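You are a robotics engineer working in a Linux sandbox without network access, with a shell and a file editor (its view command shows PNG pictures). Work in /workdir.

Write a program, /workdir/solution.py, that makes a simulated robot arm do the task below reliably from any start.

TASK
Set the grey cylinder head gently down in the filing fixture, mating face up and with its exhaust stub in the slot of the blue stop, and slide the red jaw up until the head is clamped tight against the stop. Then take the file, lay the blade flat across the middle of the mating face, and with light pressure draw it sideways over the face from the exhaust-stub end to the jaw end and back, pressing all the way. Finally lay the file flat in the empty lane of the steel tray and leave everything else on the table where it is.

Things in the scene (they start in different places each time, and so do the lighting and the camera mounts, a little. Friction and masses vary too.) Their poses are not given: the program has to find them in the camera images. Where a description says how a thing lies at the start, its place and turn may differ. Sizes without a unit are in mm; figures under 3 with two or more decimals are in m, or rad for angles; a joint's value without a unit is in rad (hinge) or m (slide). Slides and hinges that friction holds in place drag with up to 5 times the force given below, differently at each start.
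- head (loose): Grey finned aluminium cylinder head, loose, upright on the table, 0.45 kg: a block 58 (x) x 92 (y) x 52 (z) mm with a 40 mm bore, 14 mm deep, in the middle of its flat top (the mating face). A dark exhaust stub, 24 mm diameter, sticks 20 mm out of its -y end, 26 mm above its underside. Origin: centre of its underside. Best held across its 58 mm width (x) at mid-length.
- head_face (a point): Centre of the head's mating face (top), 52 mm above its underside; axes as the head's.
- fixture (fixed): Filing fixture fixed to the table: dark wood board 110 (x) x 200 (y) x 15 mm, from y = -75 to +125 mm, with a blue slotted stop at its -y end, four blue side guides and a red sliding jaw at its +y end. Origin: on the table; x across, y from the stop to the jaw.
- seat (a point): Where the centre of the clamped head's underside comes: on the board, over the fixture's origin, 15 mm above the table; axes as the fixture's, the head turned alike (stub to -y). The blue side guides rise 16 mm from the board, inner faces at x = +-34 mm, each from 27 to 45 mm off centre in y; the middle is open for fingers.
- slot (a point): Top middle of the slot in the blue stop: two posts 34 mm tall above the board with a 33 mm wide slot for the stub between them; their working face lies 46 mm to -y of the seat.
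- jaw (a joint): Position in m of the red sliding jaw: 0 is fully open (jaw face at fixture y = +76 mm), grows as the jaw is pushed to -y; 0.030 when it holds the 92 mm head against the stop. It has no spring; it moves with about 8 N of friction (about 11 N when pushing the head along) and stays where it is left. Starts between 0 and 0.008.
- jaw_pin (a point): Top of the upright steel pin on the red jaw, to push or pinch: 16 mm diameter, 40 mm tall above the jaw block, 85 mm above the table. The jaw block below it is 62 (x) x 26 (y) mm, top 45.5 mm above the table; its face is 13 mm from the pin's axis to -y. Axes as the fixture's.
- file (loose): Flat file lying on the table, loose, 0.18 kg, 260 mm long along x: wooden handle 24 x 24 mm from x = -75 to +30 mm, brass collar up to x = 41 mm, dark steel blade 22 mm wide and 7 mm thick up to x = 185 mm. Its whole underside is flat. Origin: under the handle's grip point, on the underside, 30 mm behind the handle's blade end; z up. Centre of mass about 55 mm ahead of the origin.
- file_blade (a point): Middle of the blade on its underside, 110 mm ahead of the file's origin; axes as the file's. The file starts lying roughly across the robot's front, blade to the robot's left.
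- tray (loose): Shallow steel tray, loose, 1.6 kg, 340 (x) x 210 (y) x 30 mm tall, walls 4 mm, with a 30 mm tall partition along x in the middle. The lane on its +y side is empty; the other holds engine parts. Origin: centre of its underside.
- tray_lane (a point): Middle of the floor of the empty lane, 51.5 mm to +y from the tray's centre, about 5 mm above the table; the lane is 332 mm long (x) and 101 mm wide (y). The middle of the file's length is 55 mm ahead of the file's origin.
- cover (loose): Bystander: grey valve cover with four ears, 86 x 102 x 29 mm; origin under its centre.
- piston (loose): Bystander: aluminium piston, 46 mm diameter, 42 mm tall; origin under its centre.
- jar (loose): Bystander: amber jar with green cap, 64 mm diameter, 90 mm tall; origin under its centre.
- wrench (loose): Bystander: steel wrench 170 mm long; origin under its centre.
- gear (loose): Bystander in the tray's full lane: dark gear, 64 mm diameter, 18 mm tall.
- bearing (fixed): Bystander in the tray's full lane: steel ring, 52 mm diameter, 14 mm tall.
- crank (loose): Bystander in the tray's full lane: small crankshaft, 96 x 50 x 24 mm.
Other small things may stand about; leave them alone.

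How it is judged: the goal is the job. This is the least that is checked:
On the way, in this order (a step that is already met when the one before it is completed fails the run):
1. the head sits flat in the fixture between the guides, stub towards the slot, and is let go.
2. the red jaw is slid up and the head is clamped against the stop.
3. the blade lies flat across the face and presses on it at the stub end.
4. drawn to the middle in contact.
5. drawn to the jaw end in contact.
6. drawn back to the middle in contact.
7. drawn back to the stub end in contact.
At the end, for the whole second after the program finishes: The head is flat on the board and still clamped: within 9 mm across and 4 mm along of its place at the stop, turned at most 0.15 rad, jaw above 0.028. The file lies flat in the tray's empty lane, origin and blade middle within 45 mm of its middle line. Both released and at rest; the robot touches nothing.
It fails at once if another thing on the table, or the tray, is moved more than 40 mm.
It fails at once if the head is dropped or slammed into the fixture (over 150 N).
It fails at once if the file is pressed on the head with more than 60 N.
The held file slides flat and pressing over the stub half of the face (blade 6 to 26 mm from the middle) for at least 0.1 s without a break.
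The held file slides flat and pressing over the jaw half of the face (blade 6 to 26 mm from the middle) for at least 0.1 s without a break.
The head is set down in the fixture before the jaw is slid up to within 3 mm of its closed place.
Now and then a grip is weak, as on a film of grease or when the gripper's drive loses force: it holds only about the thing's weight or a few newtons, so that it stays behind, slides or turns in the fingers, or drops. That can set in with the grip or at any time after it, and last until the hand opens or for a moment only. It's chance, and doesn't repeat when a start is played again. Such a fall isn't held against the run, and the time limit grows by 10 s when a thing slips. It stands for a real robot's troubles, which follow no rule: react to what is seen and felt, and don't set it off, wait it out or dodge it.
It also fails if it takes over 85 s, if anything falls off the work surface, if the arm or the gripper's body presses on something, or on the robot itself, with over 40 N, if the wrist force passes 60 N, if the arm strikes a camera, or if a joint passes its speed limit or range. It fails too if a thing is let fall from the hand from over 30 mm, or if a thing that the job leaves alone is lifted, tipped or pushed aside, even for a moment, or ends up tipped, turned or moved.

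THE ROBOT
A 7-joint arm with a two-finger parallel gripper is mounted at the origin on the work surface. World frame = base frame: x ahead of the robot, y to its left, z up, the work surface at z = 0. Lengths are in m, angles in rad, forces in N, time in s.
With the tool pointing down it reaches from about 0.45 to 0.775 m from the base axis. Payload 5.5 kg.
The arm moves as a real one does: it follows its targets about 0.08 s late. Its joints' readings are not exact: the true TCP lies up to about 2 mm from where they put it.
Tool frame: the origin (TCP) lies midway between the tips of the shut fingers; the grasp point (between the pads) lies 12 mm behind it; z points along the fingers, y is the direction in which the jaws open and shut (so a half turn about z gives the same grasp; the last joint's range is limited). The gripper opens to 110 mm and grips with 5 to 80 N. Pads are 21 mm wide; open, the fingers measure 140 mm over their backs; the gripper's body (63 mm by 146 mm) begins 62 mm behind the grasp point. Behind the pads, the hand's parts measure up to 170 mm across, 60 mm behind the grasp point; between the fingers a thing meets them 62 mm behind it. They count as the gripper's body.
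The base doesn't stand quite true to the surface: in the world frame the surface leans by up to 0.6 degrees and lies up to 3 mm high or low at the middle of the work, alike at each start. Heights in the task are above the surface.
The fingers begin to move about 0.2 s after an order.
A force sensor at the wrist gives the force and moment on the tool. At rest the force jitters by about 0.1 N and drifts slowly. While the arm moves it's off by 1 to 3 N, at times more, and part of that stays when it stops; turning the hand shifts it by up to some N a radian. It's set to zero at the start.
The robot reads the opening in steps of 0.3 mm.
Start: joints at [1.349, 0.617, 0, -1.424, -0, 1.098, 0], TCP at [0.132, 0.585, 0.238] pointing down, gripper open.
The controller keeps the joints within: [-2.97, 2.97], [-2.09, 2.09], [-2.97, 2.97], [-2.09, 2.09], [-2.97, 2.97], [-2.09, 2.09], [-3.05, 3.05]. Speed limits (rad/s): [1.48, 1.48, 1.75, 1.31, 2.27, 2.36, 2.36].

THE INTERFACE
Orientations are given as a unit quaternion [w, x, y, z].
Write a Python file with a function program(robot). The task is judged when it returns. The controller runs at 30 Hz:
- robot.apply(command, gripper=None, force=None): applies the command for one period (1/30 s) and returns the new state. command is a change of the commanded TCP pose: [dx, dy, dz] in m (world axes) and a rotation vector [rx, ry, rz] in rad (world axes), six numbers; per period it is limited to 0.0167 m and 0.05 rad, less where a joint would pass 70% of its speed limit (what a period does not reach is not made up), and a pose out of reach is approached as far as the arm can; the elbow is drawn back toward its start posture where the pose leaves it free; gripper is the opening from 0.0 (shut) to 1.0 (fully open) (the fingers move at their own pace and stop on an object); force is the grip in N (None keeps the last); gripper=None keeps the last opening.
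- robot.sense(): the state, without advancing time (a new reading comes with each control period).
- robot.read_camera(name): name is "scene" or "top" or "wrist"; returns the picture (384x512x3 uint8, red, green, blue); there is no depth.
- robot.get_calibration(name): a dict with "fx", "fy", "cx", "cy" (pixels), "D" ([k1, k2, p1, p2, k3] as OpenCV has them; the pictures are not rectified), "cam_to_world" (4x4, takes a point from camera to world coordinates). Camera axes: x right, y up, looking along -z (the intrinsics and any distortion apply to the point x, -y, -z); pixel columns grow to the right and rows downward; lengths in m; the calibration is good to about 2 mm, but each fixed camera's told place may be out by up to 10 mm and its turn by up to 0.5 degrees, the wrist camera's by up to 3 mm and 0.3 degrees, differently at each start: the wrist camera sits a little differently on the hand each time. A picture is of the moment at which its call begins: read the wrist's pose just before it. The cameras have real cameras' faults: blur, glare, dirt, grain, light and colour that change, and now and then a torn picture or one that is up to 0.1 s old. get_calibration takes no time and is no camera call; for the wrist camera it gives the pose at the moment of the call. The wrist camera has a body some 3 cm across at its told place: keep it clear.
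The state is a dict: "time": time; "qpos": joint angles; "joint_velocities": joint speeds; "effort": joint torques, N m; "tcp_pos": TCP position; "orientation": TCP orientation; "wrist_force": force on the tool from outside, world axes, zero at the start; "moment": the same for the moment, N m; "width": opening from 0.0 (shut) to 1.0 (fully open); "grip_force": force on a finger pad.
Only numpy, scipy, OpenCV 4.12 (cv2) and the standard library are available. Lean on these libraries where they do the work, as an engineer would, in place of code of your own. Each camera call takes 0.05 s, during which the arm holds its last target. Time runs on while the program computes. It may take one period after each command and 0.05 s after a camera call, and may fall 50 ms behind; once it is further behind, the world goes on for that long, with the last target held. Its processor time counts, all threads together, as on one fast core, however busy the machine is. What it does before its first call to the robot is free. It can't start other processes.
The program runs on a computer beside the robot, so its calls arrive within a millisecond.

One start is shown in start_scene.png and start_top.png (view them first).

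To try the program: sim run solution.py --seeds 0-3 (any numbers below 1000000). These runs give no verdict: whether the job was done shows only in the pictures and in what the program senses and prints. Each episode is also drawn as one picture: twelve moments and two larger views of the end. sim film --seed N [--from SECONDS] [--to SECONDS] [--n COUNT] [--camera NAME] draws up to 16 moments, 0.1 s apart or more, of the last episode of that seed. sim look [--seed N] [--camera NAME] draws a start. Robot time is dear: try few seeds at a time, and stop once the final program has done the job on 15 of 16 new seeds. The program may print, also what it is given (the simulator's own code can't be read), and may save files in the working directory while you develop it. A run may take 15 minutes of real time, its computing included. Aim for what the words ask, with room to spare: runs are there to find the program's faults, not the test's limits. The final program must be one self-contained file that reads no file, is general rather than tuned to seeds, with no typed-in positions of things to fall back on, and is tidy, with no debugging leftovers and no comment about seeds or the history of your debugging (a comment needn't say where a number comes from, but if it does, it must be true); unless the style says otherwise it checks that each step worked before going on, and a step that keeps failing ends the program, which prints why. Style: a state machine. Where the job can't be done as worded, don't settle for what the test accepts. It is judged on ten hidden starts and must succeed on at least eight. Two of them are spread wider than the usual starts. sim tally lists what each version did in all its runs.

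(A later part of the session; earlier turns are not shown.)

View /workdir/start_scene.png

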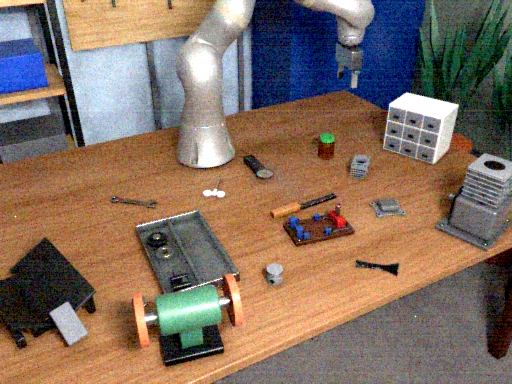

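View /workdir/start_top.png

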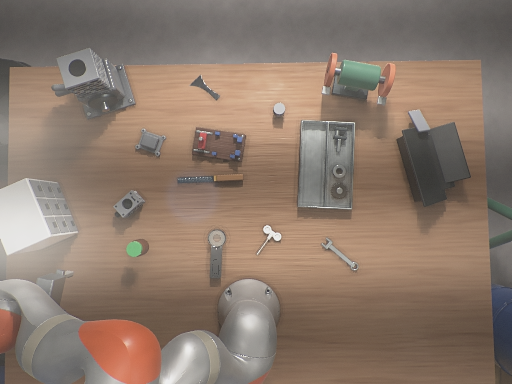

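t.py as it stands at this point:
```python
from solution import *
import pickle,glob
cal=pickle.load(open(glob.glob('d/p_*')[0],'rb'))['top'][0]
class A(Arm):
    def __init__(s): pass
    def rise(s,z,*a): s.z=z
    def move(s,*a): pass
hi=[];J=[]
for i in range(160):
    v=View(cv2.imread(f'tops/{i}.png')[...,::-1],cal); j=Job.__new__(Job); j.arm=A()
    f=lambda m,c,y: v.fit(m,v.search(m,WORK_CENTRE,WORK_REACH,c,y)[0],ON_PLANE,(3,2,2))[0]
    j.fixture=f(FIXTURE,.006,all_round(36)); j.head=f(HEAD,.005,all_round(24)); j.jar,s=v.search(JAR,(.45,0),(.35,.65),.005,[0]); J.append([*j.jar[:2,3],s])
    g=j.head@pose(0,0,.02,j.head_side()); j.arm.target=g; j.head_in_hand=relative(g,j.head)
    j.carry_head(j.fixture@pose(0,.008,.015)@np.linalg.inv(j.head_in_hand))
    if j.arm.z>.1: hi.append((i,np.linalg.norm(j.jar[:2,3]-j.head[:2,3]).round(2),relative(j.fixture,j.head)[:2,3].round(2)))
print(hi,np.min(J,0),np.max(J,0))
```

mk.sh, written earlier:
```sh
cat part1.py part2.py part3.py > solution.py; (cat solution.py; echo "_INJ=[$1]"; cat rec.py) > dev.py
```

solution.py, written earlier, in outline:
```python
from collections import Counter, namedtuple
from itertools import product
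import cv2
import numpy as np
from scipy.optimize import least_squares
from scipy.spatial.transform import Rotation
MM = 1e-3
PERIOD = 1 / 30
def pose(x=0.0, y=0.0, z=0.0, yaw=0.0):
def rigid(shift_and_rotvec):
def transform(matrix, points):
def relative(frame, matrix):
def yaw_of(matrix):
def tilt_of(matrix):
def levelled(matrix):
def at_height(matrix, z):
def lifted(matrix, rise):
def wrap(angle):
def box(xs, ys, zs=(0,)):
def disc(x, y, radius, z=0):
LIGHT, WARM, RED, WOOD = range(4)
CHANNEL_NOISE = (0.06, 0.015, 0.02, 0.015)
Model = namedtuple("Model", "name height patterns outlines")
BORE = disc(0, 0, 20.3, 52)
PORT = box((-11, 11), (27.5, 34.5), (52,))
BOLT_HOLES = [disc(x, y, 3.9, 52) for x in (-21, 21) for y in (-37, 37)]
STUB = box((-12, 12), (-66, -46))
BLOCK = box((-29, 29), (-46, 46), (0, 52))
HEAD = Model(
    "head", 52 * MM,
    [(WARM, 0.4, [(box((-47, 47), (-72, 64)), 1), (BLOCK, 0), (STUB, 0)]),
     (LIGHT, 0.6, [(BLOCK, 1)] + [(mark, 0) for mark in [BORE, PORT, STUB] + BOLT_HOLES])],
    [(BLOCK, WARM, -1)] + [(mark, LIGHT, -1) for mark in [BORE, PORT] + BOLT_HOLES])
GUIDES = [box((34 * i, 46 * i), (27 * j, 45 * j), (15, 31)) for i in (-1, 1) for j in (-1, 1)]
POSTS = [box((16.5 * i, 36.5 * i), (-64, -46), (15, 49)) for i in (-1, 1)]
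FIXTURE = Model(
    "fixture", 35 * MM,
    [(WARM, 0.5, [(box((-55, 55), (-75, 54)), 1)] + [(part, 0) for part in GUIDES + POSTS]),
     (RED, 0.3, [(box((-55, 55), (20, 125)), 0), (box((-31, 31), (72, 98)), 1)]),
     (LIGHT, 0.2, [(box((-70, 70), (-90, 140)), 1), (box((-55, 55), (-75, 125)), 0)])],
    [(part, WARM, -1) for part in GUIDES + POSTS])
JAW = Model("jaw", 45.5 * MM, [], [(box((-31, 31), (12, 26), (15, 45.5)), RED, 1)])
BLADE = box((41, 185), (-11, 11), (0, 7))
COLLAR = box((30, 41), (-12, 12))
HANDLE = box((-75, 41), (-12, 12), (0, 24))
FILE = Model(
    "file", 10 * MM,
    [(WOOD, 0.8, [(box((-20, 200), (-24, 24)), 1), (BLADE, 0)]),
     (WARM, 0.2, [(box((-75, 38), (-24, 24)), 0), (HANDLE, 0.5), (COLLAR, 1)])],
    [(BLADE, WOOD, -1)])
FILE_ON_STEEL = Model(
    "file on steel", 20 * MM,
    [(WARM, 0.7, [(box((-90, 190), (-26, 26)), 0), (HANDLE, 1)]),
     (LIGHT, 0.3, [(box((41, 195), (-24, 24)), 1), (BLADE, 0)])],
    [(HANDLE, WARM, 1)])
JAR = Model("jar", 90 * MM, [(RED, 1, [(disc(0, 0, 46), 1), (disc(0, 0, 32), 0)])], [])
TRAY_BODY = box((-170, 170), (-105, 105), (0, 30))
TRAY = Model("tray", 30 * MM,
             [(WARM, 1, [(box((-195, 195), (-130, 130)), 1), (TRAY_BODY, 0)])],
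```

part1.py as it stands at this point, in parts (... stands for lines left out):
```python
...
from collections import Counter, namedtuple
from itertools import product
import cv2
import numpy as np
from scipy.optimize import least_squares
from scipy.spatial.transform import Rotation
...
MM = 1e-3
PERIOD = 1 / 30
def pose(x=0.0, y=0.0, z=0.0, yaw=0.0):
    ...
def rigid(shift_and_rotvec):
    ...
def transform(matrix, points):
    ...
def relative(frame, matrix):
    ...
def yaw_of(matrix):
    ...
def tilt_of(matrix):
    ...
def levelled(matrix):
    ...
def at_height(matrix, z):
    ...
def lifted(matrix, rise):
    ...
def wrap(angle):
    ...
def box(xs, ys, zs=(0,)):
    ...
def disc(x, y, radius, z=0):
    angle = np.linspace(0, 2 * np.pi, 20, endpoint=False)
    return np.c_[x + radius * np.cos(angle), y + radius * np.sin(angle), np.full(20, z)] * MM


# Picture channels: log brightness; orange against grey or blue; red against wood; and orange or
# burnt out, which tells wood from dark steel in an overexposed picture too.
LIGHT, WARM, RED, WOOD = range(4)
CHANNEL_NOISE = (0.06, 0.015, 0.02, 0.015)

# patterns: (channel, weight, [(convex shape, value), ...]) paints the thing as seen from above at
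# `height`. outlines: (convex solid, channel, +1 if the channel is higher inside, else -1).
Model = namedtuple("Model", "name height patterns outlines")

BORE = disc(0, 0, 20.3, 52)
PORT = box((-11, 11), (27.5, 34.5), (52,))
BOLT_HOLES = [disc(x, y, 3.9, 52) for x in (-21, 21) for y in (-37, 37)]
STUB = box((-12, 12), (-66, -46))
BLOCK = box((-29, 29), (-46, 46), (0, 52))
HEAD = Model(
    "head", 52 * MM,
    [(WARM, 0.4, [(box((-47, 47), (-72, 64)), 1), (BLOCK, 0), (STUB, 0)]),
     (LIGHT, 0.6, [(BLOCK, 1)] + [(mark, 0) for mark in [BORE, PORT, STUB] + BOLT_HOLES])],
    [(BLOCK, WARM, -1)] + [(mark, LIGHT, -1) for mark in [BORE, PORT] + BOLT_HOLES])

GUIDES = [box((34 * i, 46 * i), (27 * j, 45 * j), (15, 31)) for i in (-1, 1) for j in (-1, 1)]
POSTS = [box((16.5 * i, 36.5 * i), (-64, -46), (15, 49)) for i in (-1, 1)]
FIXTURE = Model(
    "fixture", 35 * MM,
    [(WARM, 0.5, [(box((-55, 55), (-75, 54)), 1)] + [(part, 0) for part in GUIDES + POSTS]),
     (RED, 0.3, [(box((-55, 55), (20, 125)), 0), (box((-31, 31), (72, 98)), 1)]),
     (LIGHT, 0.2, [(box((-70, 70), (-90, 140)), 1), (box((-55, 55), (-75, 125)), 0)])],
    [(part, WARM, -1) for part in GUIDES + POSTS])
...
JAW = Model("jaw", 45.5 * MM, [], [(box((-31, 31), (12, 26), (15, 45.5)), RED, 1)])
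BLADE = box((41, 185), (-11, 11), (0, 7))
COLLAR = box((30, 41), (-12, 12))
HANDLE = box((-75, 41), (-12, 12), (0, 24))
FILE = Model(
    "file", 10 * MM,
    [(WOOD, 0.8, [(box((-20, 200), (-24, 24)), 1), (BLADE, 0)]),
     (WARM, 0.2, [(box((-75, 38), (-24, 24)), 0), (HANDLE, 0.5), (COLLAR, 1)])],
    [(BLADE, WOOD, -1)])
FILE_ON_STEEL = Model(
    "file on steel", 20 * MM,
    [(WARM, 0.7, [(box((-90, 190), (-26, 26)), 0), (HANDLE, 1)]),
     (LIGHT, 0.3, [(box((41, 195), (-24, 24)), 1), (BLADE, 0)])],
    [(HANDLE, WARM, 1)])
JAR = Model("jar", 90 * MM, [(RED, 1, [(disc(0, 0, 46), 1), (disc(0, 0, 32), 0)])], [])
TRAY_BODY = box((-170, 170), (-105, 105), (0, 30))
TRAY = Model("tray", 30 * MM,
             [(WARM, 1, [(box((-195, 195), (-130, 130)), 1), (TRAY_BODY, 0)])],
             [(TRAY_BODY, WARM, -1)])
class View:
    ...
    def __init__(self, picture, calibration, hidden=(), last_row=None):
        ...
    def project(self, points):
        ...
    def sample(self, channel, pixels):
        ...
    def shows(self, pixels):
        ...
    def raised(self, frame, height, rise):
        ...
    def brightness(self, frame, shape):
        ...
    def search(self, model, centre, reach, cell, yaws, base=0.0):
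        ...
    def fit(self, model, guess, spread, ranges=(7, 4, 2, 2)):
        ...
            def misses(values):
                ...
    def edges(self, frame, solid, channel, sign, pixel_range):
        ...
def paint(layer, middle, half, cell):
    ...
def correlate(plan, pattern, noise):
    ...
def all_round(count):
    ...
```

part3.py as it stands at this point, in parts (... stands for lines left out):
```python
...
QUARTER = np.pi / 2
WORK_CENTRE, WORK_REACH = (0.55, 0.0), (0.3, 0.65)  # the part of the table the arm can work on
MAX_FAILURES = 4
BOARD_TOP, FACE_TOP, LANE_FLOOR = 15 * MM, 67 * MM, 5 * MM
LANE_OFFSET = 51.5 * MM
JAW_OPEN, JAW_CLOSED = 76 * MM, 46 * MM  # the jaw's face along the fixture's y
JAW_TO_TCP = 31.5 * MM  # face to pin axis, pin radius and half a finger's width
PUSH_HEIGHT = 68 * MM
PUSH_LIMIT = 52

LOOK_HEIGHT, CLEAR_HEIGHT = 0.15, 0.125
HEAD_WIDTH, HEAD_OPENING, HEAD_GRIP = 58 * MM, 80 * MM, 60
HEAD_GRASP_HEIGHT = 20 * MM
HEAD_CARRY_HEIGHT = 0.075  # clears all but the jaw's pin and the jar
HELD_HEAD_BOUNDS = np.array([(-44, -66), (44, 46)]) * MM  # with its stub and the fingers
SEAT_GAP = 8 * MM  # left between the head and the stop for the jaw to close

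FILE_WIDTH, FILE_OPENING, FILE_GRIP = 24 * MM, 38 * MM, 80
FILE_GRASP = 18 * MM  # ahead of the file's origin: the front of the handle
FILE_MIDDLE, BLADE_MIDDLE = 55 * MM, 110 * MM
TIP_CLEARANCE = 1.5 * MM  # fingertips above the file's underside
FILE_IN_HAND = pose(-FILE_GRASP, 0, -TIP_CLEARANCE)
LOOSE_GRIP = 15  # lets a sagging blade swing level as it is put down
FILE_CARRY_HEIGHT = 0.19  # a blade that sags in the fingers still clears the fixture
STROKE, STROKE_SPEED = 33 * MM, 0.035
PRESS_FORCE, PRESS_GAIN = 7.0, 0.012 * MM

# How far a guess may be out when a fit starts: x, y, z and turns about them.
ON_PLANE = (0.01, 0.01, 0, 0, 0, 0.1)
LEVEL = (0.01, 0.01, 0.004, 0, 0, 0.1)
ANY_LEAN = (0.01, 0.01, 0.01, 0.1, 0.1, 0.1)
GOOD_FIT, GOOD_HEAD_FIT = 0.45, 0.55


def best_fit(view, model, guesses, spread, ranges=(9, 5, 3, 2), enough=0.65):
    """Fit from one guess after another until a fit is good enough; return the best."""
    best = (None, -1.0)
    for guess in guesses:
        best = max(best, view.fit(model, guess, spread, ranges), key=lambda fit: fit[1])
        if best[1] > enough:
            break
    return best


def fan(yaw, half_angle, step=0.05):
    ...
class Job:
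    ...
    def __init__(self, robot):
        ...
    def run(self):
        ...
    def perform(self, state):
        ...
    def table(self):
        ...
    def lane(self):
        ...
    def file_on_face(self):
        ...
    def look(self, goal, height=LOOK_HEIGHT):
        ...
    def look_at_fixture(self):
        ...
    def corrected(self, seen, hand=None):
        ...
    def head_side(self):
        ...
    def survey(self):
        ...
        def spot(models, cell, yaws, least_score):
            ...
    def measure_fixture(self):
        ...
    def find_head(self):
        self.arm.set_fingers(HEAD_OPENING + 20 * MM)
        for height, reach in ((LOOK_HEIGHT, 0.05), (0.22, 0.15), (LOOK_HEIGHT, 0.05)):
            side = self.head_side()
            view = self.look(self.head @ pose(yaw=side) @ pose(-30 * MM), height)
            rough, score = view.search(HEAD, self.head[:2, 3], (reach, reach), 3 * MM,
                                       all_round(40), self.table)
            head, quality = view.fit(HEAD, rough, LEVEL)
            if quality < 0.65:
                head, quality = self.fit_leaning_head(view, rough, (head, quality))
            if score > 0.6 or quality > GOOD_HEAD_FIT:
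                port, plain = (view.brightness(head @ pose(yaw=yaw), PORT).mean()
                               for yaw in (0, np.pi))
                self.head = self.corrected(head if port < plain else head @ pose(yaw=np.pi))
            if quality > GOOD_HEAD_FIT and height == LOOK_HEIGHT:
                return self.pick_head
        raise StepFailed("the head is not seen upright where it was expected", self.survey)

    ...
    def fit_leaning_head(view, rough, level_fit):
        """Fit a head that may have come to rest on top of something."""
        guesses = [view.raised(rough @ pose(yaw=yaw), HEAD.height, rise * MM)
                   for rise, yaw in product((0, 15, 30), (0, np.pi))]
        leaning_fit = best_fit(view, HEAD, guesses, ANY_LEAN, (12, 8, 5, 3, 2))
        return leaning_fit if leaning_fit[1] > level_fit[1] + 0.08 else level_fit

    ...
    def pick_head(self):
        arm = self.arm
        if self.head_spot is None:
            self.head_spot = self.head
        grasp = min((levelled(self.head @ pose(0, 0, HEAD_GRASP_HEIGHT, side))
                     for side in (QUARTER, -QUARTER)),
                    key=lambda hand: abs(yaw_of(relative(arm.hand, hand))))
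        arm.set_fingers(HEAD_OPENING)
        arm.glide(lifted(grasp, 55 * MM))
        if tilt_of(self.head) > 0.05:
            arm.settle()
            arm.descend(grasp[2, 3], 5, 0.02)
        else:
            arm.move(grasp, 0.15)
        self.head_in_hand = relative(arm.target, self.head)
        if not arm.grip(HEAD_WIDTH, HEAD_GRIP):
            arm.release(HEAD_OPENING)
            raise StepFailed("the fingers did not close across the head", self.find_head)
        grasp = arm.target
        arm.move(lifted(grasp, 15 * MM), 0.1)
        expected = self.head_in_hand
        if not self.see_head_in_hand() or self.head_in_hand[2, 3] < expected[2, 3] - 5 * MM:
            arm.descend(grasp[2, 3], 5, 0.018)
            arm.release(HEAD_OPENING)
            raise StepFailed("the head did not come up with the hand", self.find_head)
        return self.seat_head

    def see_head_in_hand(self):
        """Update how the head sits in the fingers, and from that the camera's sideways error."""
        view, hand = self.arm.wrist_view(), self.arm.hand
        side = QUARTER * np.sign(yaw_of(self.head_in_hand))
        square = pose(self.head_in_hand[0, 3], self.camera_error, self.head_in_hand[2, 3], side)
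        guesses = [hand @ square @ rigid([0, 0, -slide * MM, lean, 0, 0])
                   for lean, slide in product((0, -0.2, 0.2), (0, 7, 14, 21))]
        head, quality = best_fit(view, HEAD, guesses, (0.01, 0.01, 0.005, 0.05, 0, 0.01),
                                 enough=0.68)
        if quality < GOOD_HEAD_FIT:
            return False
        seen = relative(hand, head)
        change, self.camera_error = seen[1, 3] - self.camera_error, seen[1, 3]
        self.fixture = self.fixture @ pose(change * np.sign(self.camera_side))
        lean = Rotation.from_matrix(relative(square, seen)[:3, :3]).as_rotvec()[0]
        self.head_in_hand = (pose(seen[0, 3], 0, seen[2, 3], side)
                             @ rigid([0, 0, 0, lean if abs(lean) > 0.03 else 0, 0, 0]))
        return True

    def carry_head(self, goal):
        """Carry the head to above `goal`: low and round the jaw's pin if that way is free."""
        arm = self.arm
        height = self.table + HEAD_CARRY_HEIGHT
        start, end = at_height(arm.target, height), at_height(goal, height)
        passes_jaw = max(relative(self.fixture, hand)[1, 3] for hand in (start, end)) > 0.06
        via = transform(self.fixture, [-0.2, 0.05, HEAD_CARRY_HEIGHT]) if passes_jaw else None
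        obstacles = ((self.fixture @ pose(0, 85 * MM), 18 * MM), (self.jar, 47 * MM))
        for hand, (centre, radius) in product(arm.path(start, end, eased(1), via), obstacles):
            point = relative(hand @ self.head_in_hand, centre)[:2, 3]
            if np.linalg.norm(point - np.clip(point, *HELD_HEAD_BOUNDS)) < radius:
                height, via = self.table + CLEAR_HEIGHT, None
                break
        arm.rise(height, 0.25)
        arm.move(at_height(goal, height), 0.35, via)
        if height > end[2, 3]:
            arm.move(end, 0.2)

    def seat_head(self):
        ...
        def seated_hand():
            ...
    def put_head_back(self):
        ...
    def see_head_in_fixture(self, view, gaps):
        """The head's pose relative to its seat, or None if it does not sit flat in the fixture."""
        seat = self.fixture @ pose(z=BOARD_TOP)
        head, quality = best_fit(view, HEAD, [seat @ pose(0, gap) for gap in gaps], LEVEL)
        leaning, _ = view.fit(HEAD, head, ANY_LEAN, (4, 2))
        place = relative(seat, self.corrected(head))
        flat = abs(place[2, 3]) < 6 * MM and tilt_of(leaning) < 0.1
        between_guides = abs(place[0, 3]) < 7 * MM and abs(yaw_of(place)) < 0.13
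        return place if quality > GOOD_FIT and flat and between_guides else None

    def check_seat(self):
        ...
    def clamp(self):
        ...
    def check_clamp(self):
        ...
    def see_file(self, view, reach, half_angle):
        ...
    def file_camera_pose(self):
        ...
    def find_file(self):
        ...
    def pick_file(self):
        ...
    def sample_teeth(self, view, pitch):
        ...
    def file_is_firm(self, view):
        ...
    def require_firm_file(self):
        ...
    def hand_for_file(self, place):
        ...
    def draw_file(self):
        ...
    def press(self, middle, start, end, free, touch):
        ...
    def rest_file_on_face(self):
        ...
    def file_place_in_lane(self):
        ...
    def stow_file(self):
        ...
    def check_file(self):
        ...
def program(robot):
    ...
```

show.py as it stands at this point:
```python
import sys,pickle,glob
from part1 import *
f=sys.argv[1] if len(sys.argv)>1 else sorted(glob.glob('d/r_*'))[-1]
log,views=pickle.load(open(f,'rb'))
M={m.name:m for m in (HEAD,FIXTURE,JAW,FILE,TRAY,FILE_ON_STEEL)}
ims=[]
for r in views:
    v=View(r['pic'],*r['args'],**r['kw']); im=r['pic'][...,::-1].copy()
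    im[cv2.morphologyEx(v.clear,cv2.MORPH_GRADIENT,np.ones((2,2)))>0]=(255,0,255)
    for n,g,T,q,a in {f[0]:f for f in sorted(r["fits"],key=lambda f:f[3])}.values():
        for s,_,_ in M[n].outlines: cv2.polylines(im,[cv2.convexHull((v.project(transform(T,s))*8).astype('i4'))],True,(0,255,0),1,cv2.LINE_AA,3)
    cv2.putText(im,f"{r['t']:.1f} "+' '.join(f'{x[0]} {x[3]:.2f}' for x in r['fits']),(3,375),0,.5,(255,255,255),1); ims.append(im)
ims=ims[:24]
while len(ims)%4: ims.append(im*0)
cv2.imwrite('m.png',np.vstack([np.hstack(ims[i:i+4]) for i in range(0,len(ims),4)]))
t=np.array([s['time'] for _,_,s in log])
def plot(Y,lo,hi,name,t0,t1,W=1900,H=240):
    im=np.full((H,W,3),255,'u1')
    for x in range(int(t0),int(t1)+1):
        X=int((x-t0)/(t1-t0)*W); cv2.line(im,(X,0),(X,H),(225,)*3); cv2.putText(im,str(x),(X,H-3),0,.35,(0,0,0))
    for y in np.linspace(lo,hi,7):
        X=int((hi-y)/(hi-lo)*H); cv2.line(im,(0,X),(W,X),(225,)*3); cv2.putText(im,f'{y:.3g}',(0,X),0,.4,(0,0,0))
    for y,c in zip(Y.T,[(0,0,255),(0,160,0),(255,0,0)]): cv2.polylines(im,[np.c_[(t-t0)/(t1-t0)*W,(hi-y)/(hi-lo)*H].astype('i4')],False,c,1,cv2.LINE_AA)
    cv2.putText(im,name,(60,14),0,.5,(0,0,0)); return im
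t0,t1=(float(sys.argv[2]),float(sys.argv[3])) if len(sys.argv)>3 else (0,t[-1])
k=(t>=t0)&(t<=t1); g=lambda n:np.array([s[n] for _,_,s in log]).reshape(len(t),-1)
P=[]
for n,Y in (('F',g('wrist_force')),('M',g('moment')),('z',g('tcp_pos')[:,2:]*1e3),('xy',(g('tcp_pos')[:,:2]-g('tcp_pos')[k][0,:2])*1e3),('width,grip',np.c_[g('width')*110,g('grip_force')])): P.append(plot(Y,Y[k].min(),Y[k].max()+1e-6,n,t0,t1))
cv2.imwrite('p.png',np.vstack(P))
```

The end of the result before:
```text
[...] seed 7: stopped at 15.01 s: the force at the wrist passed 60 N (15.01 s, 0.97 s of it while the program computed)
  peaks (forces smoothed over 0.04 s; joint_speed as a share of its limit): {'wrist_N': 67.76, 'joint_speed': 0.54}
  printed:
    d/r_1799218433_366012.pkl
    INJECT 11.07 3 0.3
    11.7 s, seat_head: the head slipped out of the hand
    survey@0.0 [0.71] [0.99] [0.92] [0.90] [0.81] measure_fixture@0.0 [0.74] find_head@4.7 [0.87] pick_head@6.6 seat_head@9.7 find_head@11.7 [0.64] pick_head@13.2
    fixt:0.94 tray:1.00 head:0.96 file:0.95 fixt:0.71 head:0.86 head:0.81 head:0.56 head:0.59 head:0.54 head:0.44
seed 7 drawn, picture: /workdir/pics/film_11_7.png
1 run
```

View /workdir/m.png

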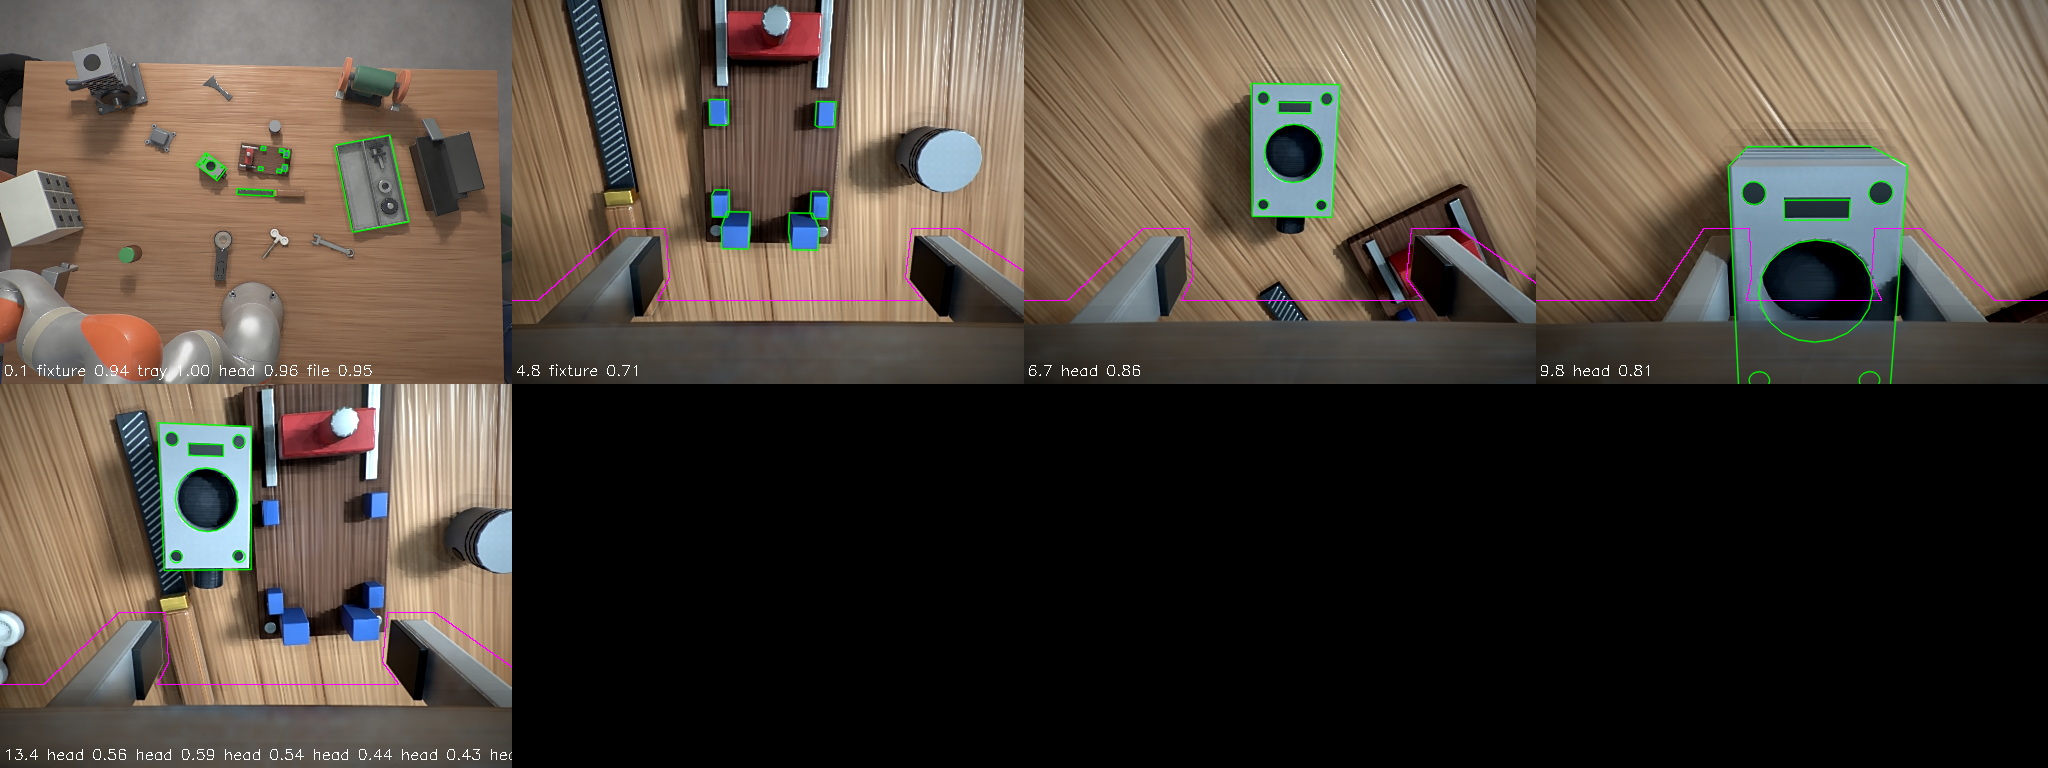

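```bash
cd /workdir; python3 - <<'E'
s=open('part1.py').read()
s=s.replace('''    [(BLOCK, WARM, -1)] + [(mark, LIGHT, -1) for mark in [BORE, PORT] + BOLT_HOLES])
''','''    [(BLOCK, WARM, -1)] + FACE.outlines)
''').replace('''HEAD = Model(''','''FACE = Model("face", 52 * MM, [], [(mark, LIGHT, -1) for mark in [BORE, PORT] + BOLT_HOLES])
HEAD = Model(''')
open('part1.py','w').write(s)
s=open('part3.py').read()
s=s.replace("HELD_HEAD_BOUNDS = np.array([(-44, -66), (44, 46)]) * MM  # with its stub and the fingers","HELD_HEAD = np.array([[(-29, -66), (29, 46)], [(-46, -11), (46, 11)]]) * MM  # head, fingers")
s=s.replace("if np.linalg.norm(point - np.clip(point, *HELD_HEAD_BOUNDS)) < radius:","if any(np.linalg.norm(point - np.clip(point, *part)) < radius for part in HELD_HEAD):")
s=s.replace("HEAD_CARRY_HEIGHT = 0.075  # clears all but the jaw's pin and the jar","HEAD_LOW, HEAD_HIGH = 55 * MM, 105 * MM  # carried low, only the pin and the jar are in its way")
a=s.index("        height = self.table + HEAD_CARRY_HEIGHT"); b=s.index("        obstacles =")
s=s[:a]+'''        base = self.table - self.head_in_hand[2, 3]
        height = base + HEAD_LOW
        start, end = at_height(arm.target, height), at_height(goal, height)
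        passes_jaw = max(relative(self.fixture, hand)[1, 3] for hand in (start, end)) > 0.06
        via = transform(at_height(self.fixture, height), [-0.2, 0.04, 0]) if passes_jaw else None
'''+s[b:]
s=s.replace("self.table + CLEAR_HEIGHT, None","base + HEAD_HIGH, None")
s=s.replace('''        if self.head_spot is None:
            self.head_spot = self.head
        grasp = min(''','''        grasp = min(''')
s=s.replace('''        if tilt_of(self.head) > 0.05:
            arm.settle()
            arm.descend(grasp[2, 3], 5, 0.02)
        else:
            arm.move(grasp, 0.15)
''','''        if self.head_spot is None:
            self.head_spot = self.head
            arm.move(grasp, 0.15)
        else:  # it may have fallen next to something, so the fingers feel their way down
            arm.move(lifted(grasp, 38 * MM), 0.15)
            if arm.descend(grasp[2, 3], 4, 0.015):
                arm.move(lifted(arm.target, 2 * MM))
            if arm.target[2, 3] > grasp[2, 3] + 22 * MM:
                raise StepFailed("there is no room for the fingers beside the head", self.find_head)
''')
open('part3.py','w').write(s)
E
sed -i 's/(HEAD,FIXTURE/(FACE,HEAD,FIXTURE/' show.py
sh mk.sh; OMP_NUM_THREADS=1 python3 t.py
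cat > t2.py <<'E'
from solution import *
import pickle,glob
for f in sorted(glob.glob('d/r_*')):
  log,views=pickle.load(open(f,'rb')); o=[]
  for r in views[1:]:
    v=View(r['pic'],*r['args']); fs=[x for x in r['fits'] if x[0]=='head']
    if fs:
        n,g,T,q,a=max(fs,key=lambda x:x[3]); o.append(f"{q:.2f}/{v.fit(FACE,T,ON_PLANE,(2,2))[1]:.2f}")
  print(f,*o)
E
python3 t2.py
```

```text
[(60, np.float64(0.28), array([0.18, 0.48])), (115, np.float64(0.33), array([0.04, 0.26]))] [0.225      0.3        0.86158913] [0.37       0.465      0.94400787]
d/r_1799217516.69.pkl 0.88/0.84 0.76/0.87 0.72/0.80 0.72/0.79 0.56/0.85
d/r_1799218042.56.pkl 0.89/0.87 0.58/0.99 0.48/1.00 0.68/0.90 0.70/0.91
d/r_1799218152_371336.pkl 0.90/0.86 0.74/0.72 0.76/0.72 0.72/0.84 0.74/0.86
d/r_1799218152_381784.pkl 0.91/0.88 0.84/0.96 0.74/0.96 0.67/0.92 0.67/0.89
d/r_1799218152_396386.pkl 0.86/0.83 0.81/0.79 0.76/0.83 0.72/0.86 0.73/0.90
d/r_1799218152_406905.pkl 0.95/0.93 0.89/0.99 0.84/1.00 0.77/0.98 0.77/0.92
d/r_1799218282_366012.pkl 0.86/0.86 0.81/0.81 0.27/0.39 0.49/0.30 0.30/0.37 0.36/0.38 0.42/0.18 0.46/0.26 0.36/0.18 0.37/0.35 0.41/0.18 0.48/0.26 0.32/0.22 0.36/0.37 0.39/0.17 0.45/0.29 0.33/0.20
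d/r_1799218433_366012.pkl 0.86/0.86 0.81/0.84 0.60/0.64
```

```bash
cd /workdir; python3 - <<'E'
s=open('part3.py').read()
a=s.index("def best_fit"); b=s.index("def fan")
s=s[:a]+'''def fit_head(view, guesses, spread, ranges=(9, 5, 3, 2)):
    """The best fit from a row of guesses, rated on the outline and on the marks of the face."""
    best = (None, -1.0)
    for guess in guesses:
        head, quality = view.fit(HEAD, guess, spread, ranges)
        quality = (quality + view.fit(FACE, head, ON_PLANE, (2, 2))[1]) / 2
        if quality > best[1]:
            best = (head, quality)
        if quality > SURE_HEAD_FIT:
            break
    return best


'''+s[b:]
s=s.replace("GOOD_FIT, GOOD_HEAD_FIT = 0.45, 0.55","GOOD_FIT, GOOD_HEAD_FIT, SURE_HEAD_FIT = 0.45, 0.53, 0.72")
s=s.replace('''            head, quality = view.fit(HEAD, rough, LEVEL)
            if quality < 0.65:''','''            head, quality = fit_head(view, [rough], LEVEL)
            if quality < SURE_HEAD_FIT:''')
s=s.replace("best_fit(view, HEAD, guesses, ANY_LEAN","fit_head(view, guesses, ANY_LEAN")
s=s.replace('''best_fit(view, HEAD, guesses, (0.01, 0.01, 0.005, 0.05, 0, 0.01),
                                 enough=0.68)''','''fit_head(view, guesses, (0.01, 0.01, 0.005, 0.05, 0, 0.01))''')
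s=s.replace("best_fit(view, HEAD, [seat","fit_head(view, [seat").replace("quality > GOOD_FIT and flat","quality > GOOD_HEAD_FIT and flat")
s=s.replace("HEAD_GRASP_HEIGHT = 20 * MM","HEAD_GRASP_HEIGHT = 25 * MM").replace("47 * MM))","52 * MM))").replace("lifted(grasp, 38 * MM)","lifted(grasp, 33 * MM)").replace("grasp[2, 3] + 22 * MM","grasp[2, 3] + 17 * MM")
open('part3.py','w').write(s)
E
sh mk.sh "('seat_head',1.4,3,.3),('draw_file',8.5,None,99)"; sim run dev.py --seeds 7; python3 show.py $(ls -t d/r_* | head -1)
```

View /workdir/m.png

View /workdir/p.png

```text
seed 7: stopped at 85.00 s: out of time (85.0 s, 1.77 s of it while the program computed)
  peaks (forces smoothed over 0.04 s; joint_speed as a share of its limit): {'wrist_N': 32.24, 'joint_speed': 0.6}
  printed:
    d/r_1799218537_366012.pkl
    INJECT 11.14 3 0.3
    11.8 s, seat_head: the head slipped out of the hand
    22.1 s, seat_head: the head caught on the fixture
    INJECT 65.43 None 99
    65.6 s, draw_file: the blade did not keep pressing
    survey@0.0 [0.71] [0.99] [0.92] [0.90] [0.81] measure_fixture@0.0 [0.73] find_head@4.7 [0.87] pick_head@6.6 seat_head@9.7 find_head@11.8 [0.73] pick_head@13.2 seat_head@18.1 put_head_back@22.1 measure_fixture@29.4 [0.73] find_head@31.7 [0.86] pick_head@33.2 seat_head@37.7 check_seat@44.6 clamp@45.7 check_clamp@50.2 find_file@51.4 [0.82] pick_file@52.6 draw_file@56.9 rest_file_on_face@65.6 find_file@67.1 [0.52] pick_file@68.5 draw_file@71.3 stow_file@79.2 check_file@84.7
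    fixt:0.94 tray:1.00 head:0.96 file:0.95 fixt:0.70 head:0.87 face:0.87 head:0.81 face:0.74 head:0.54 face:0.69 head:0.57 face:0.71 head:0.72 face:0.72 head:0.74 face:0.74 head:0.70 face:0.74 head:0.70 face:0.74 fixt:0.71 head:0.88 face:0.82 head:0.81 face:0.73 head:0.79 face:0.73 head:0.70 face:0.89 head:0.68 head:0.64 face:0.90 head:0.60 jaw:0.55 file:1.00 file:0.83 tray:0.95
seed 7 drawn, picture: /workdir/pics/film_12_7.png
1 run
```

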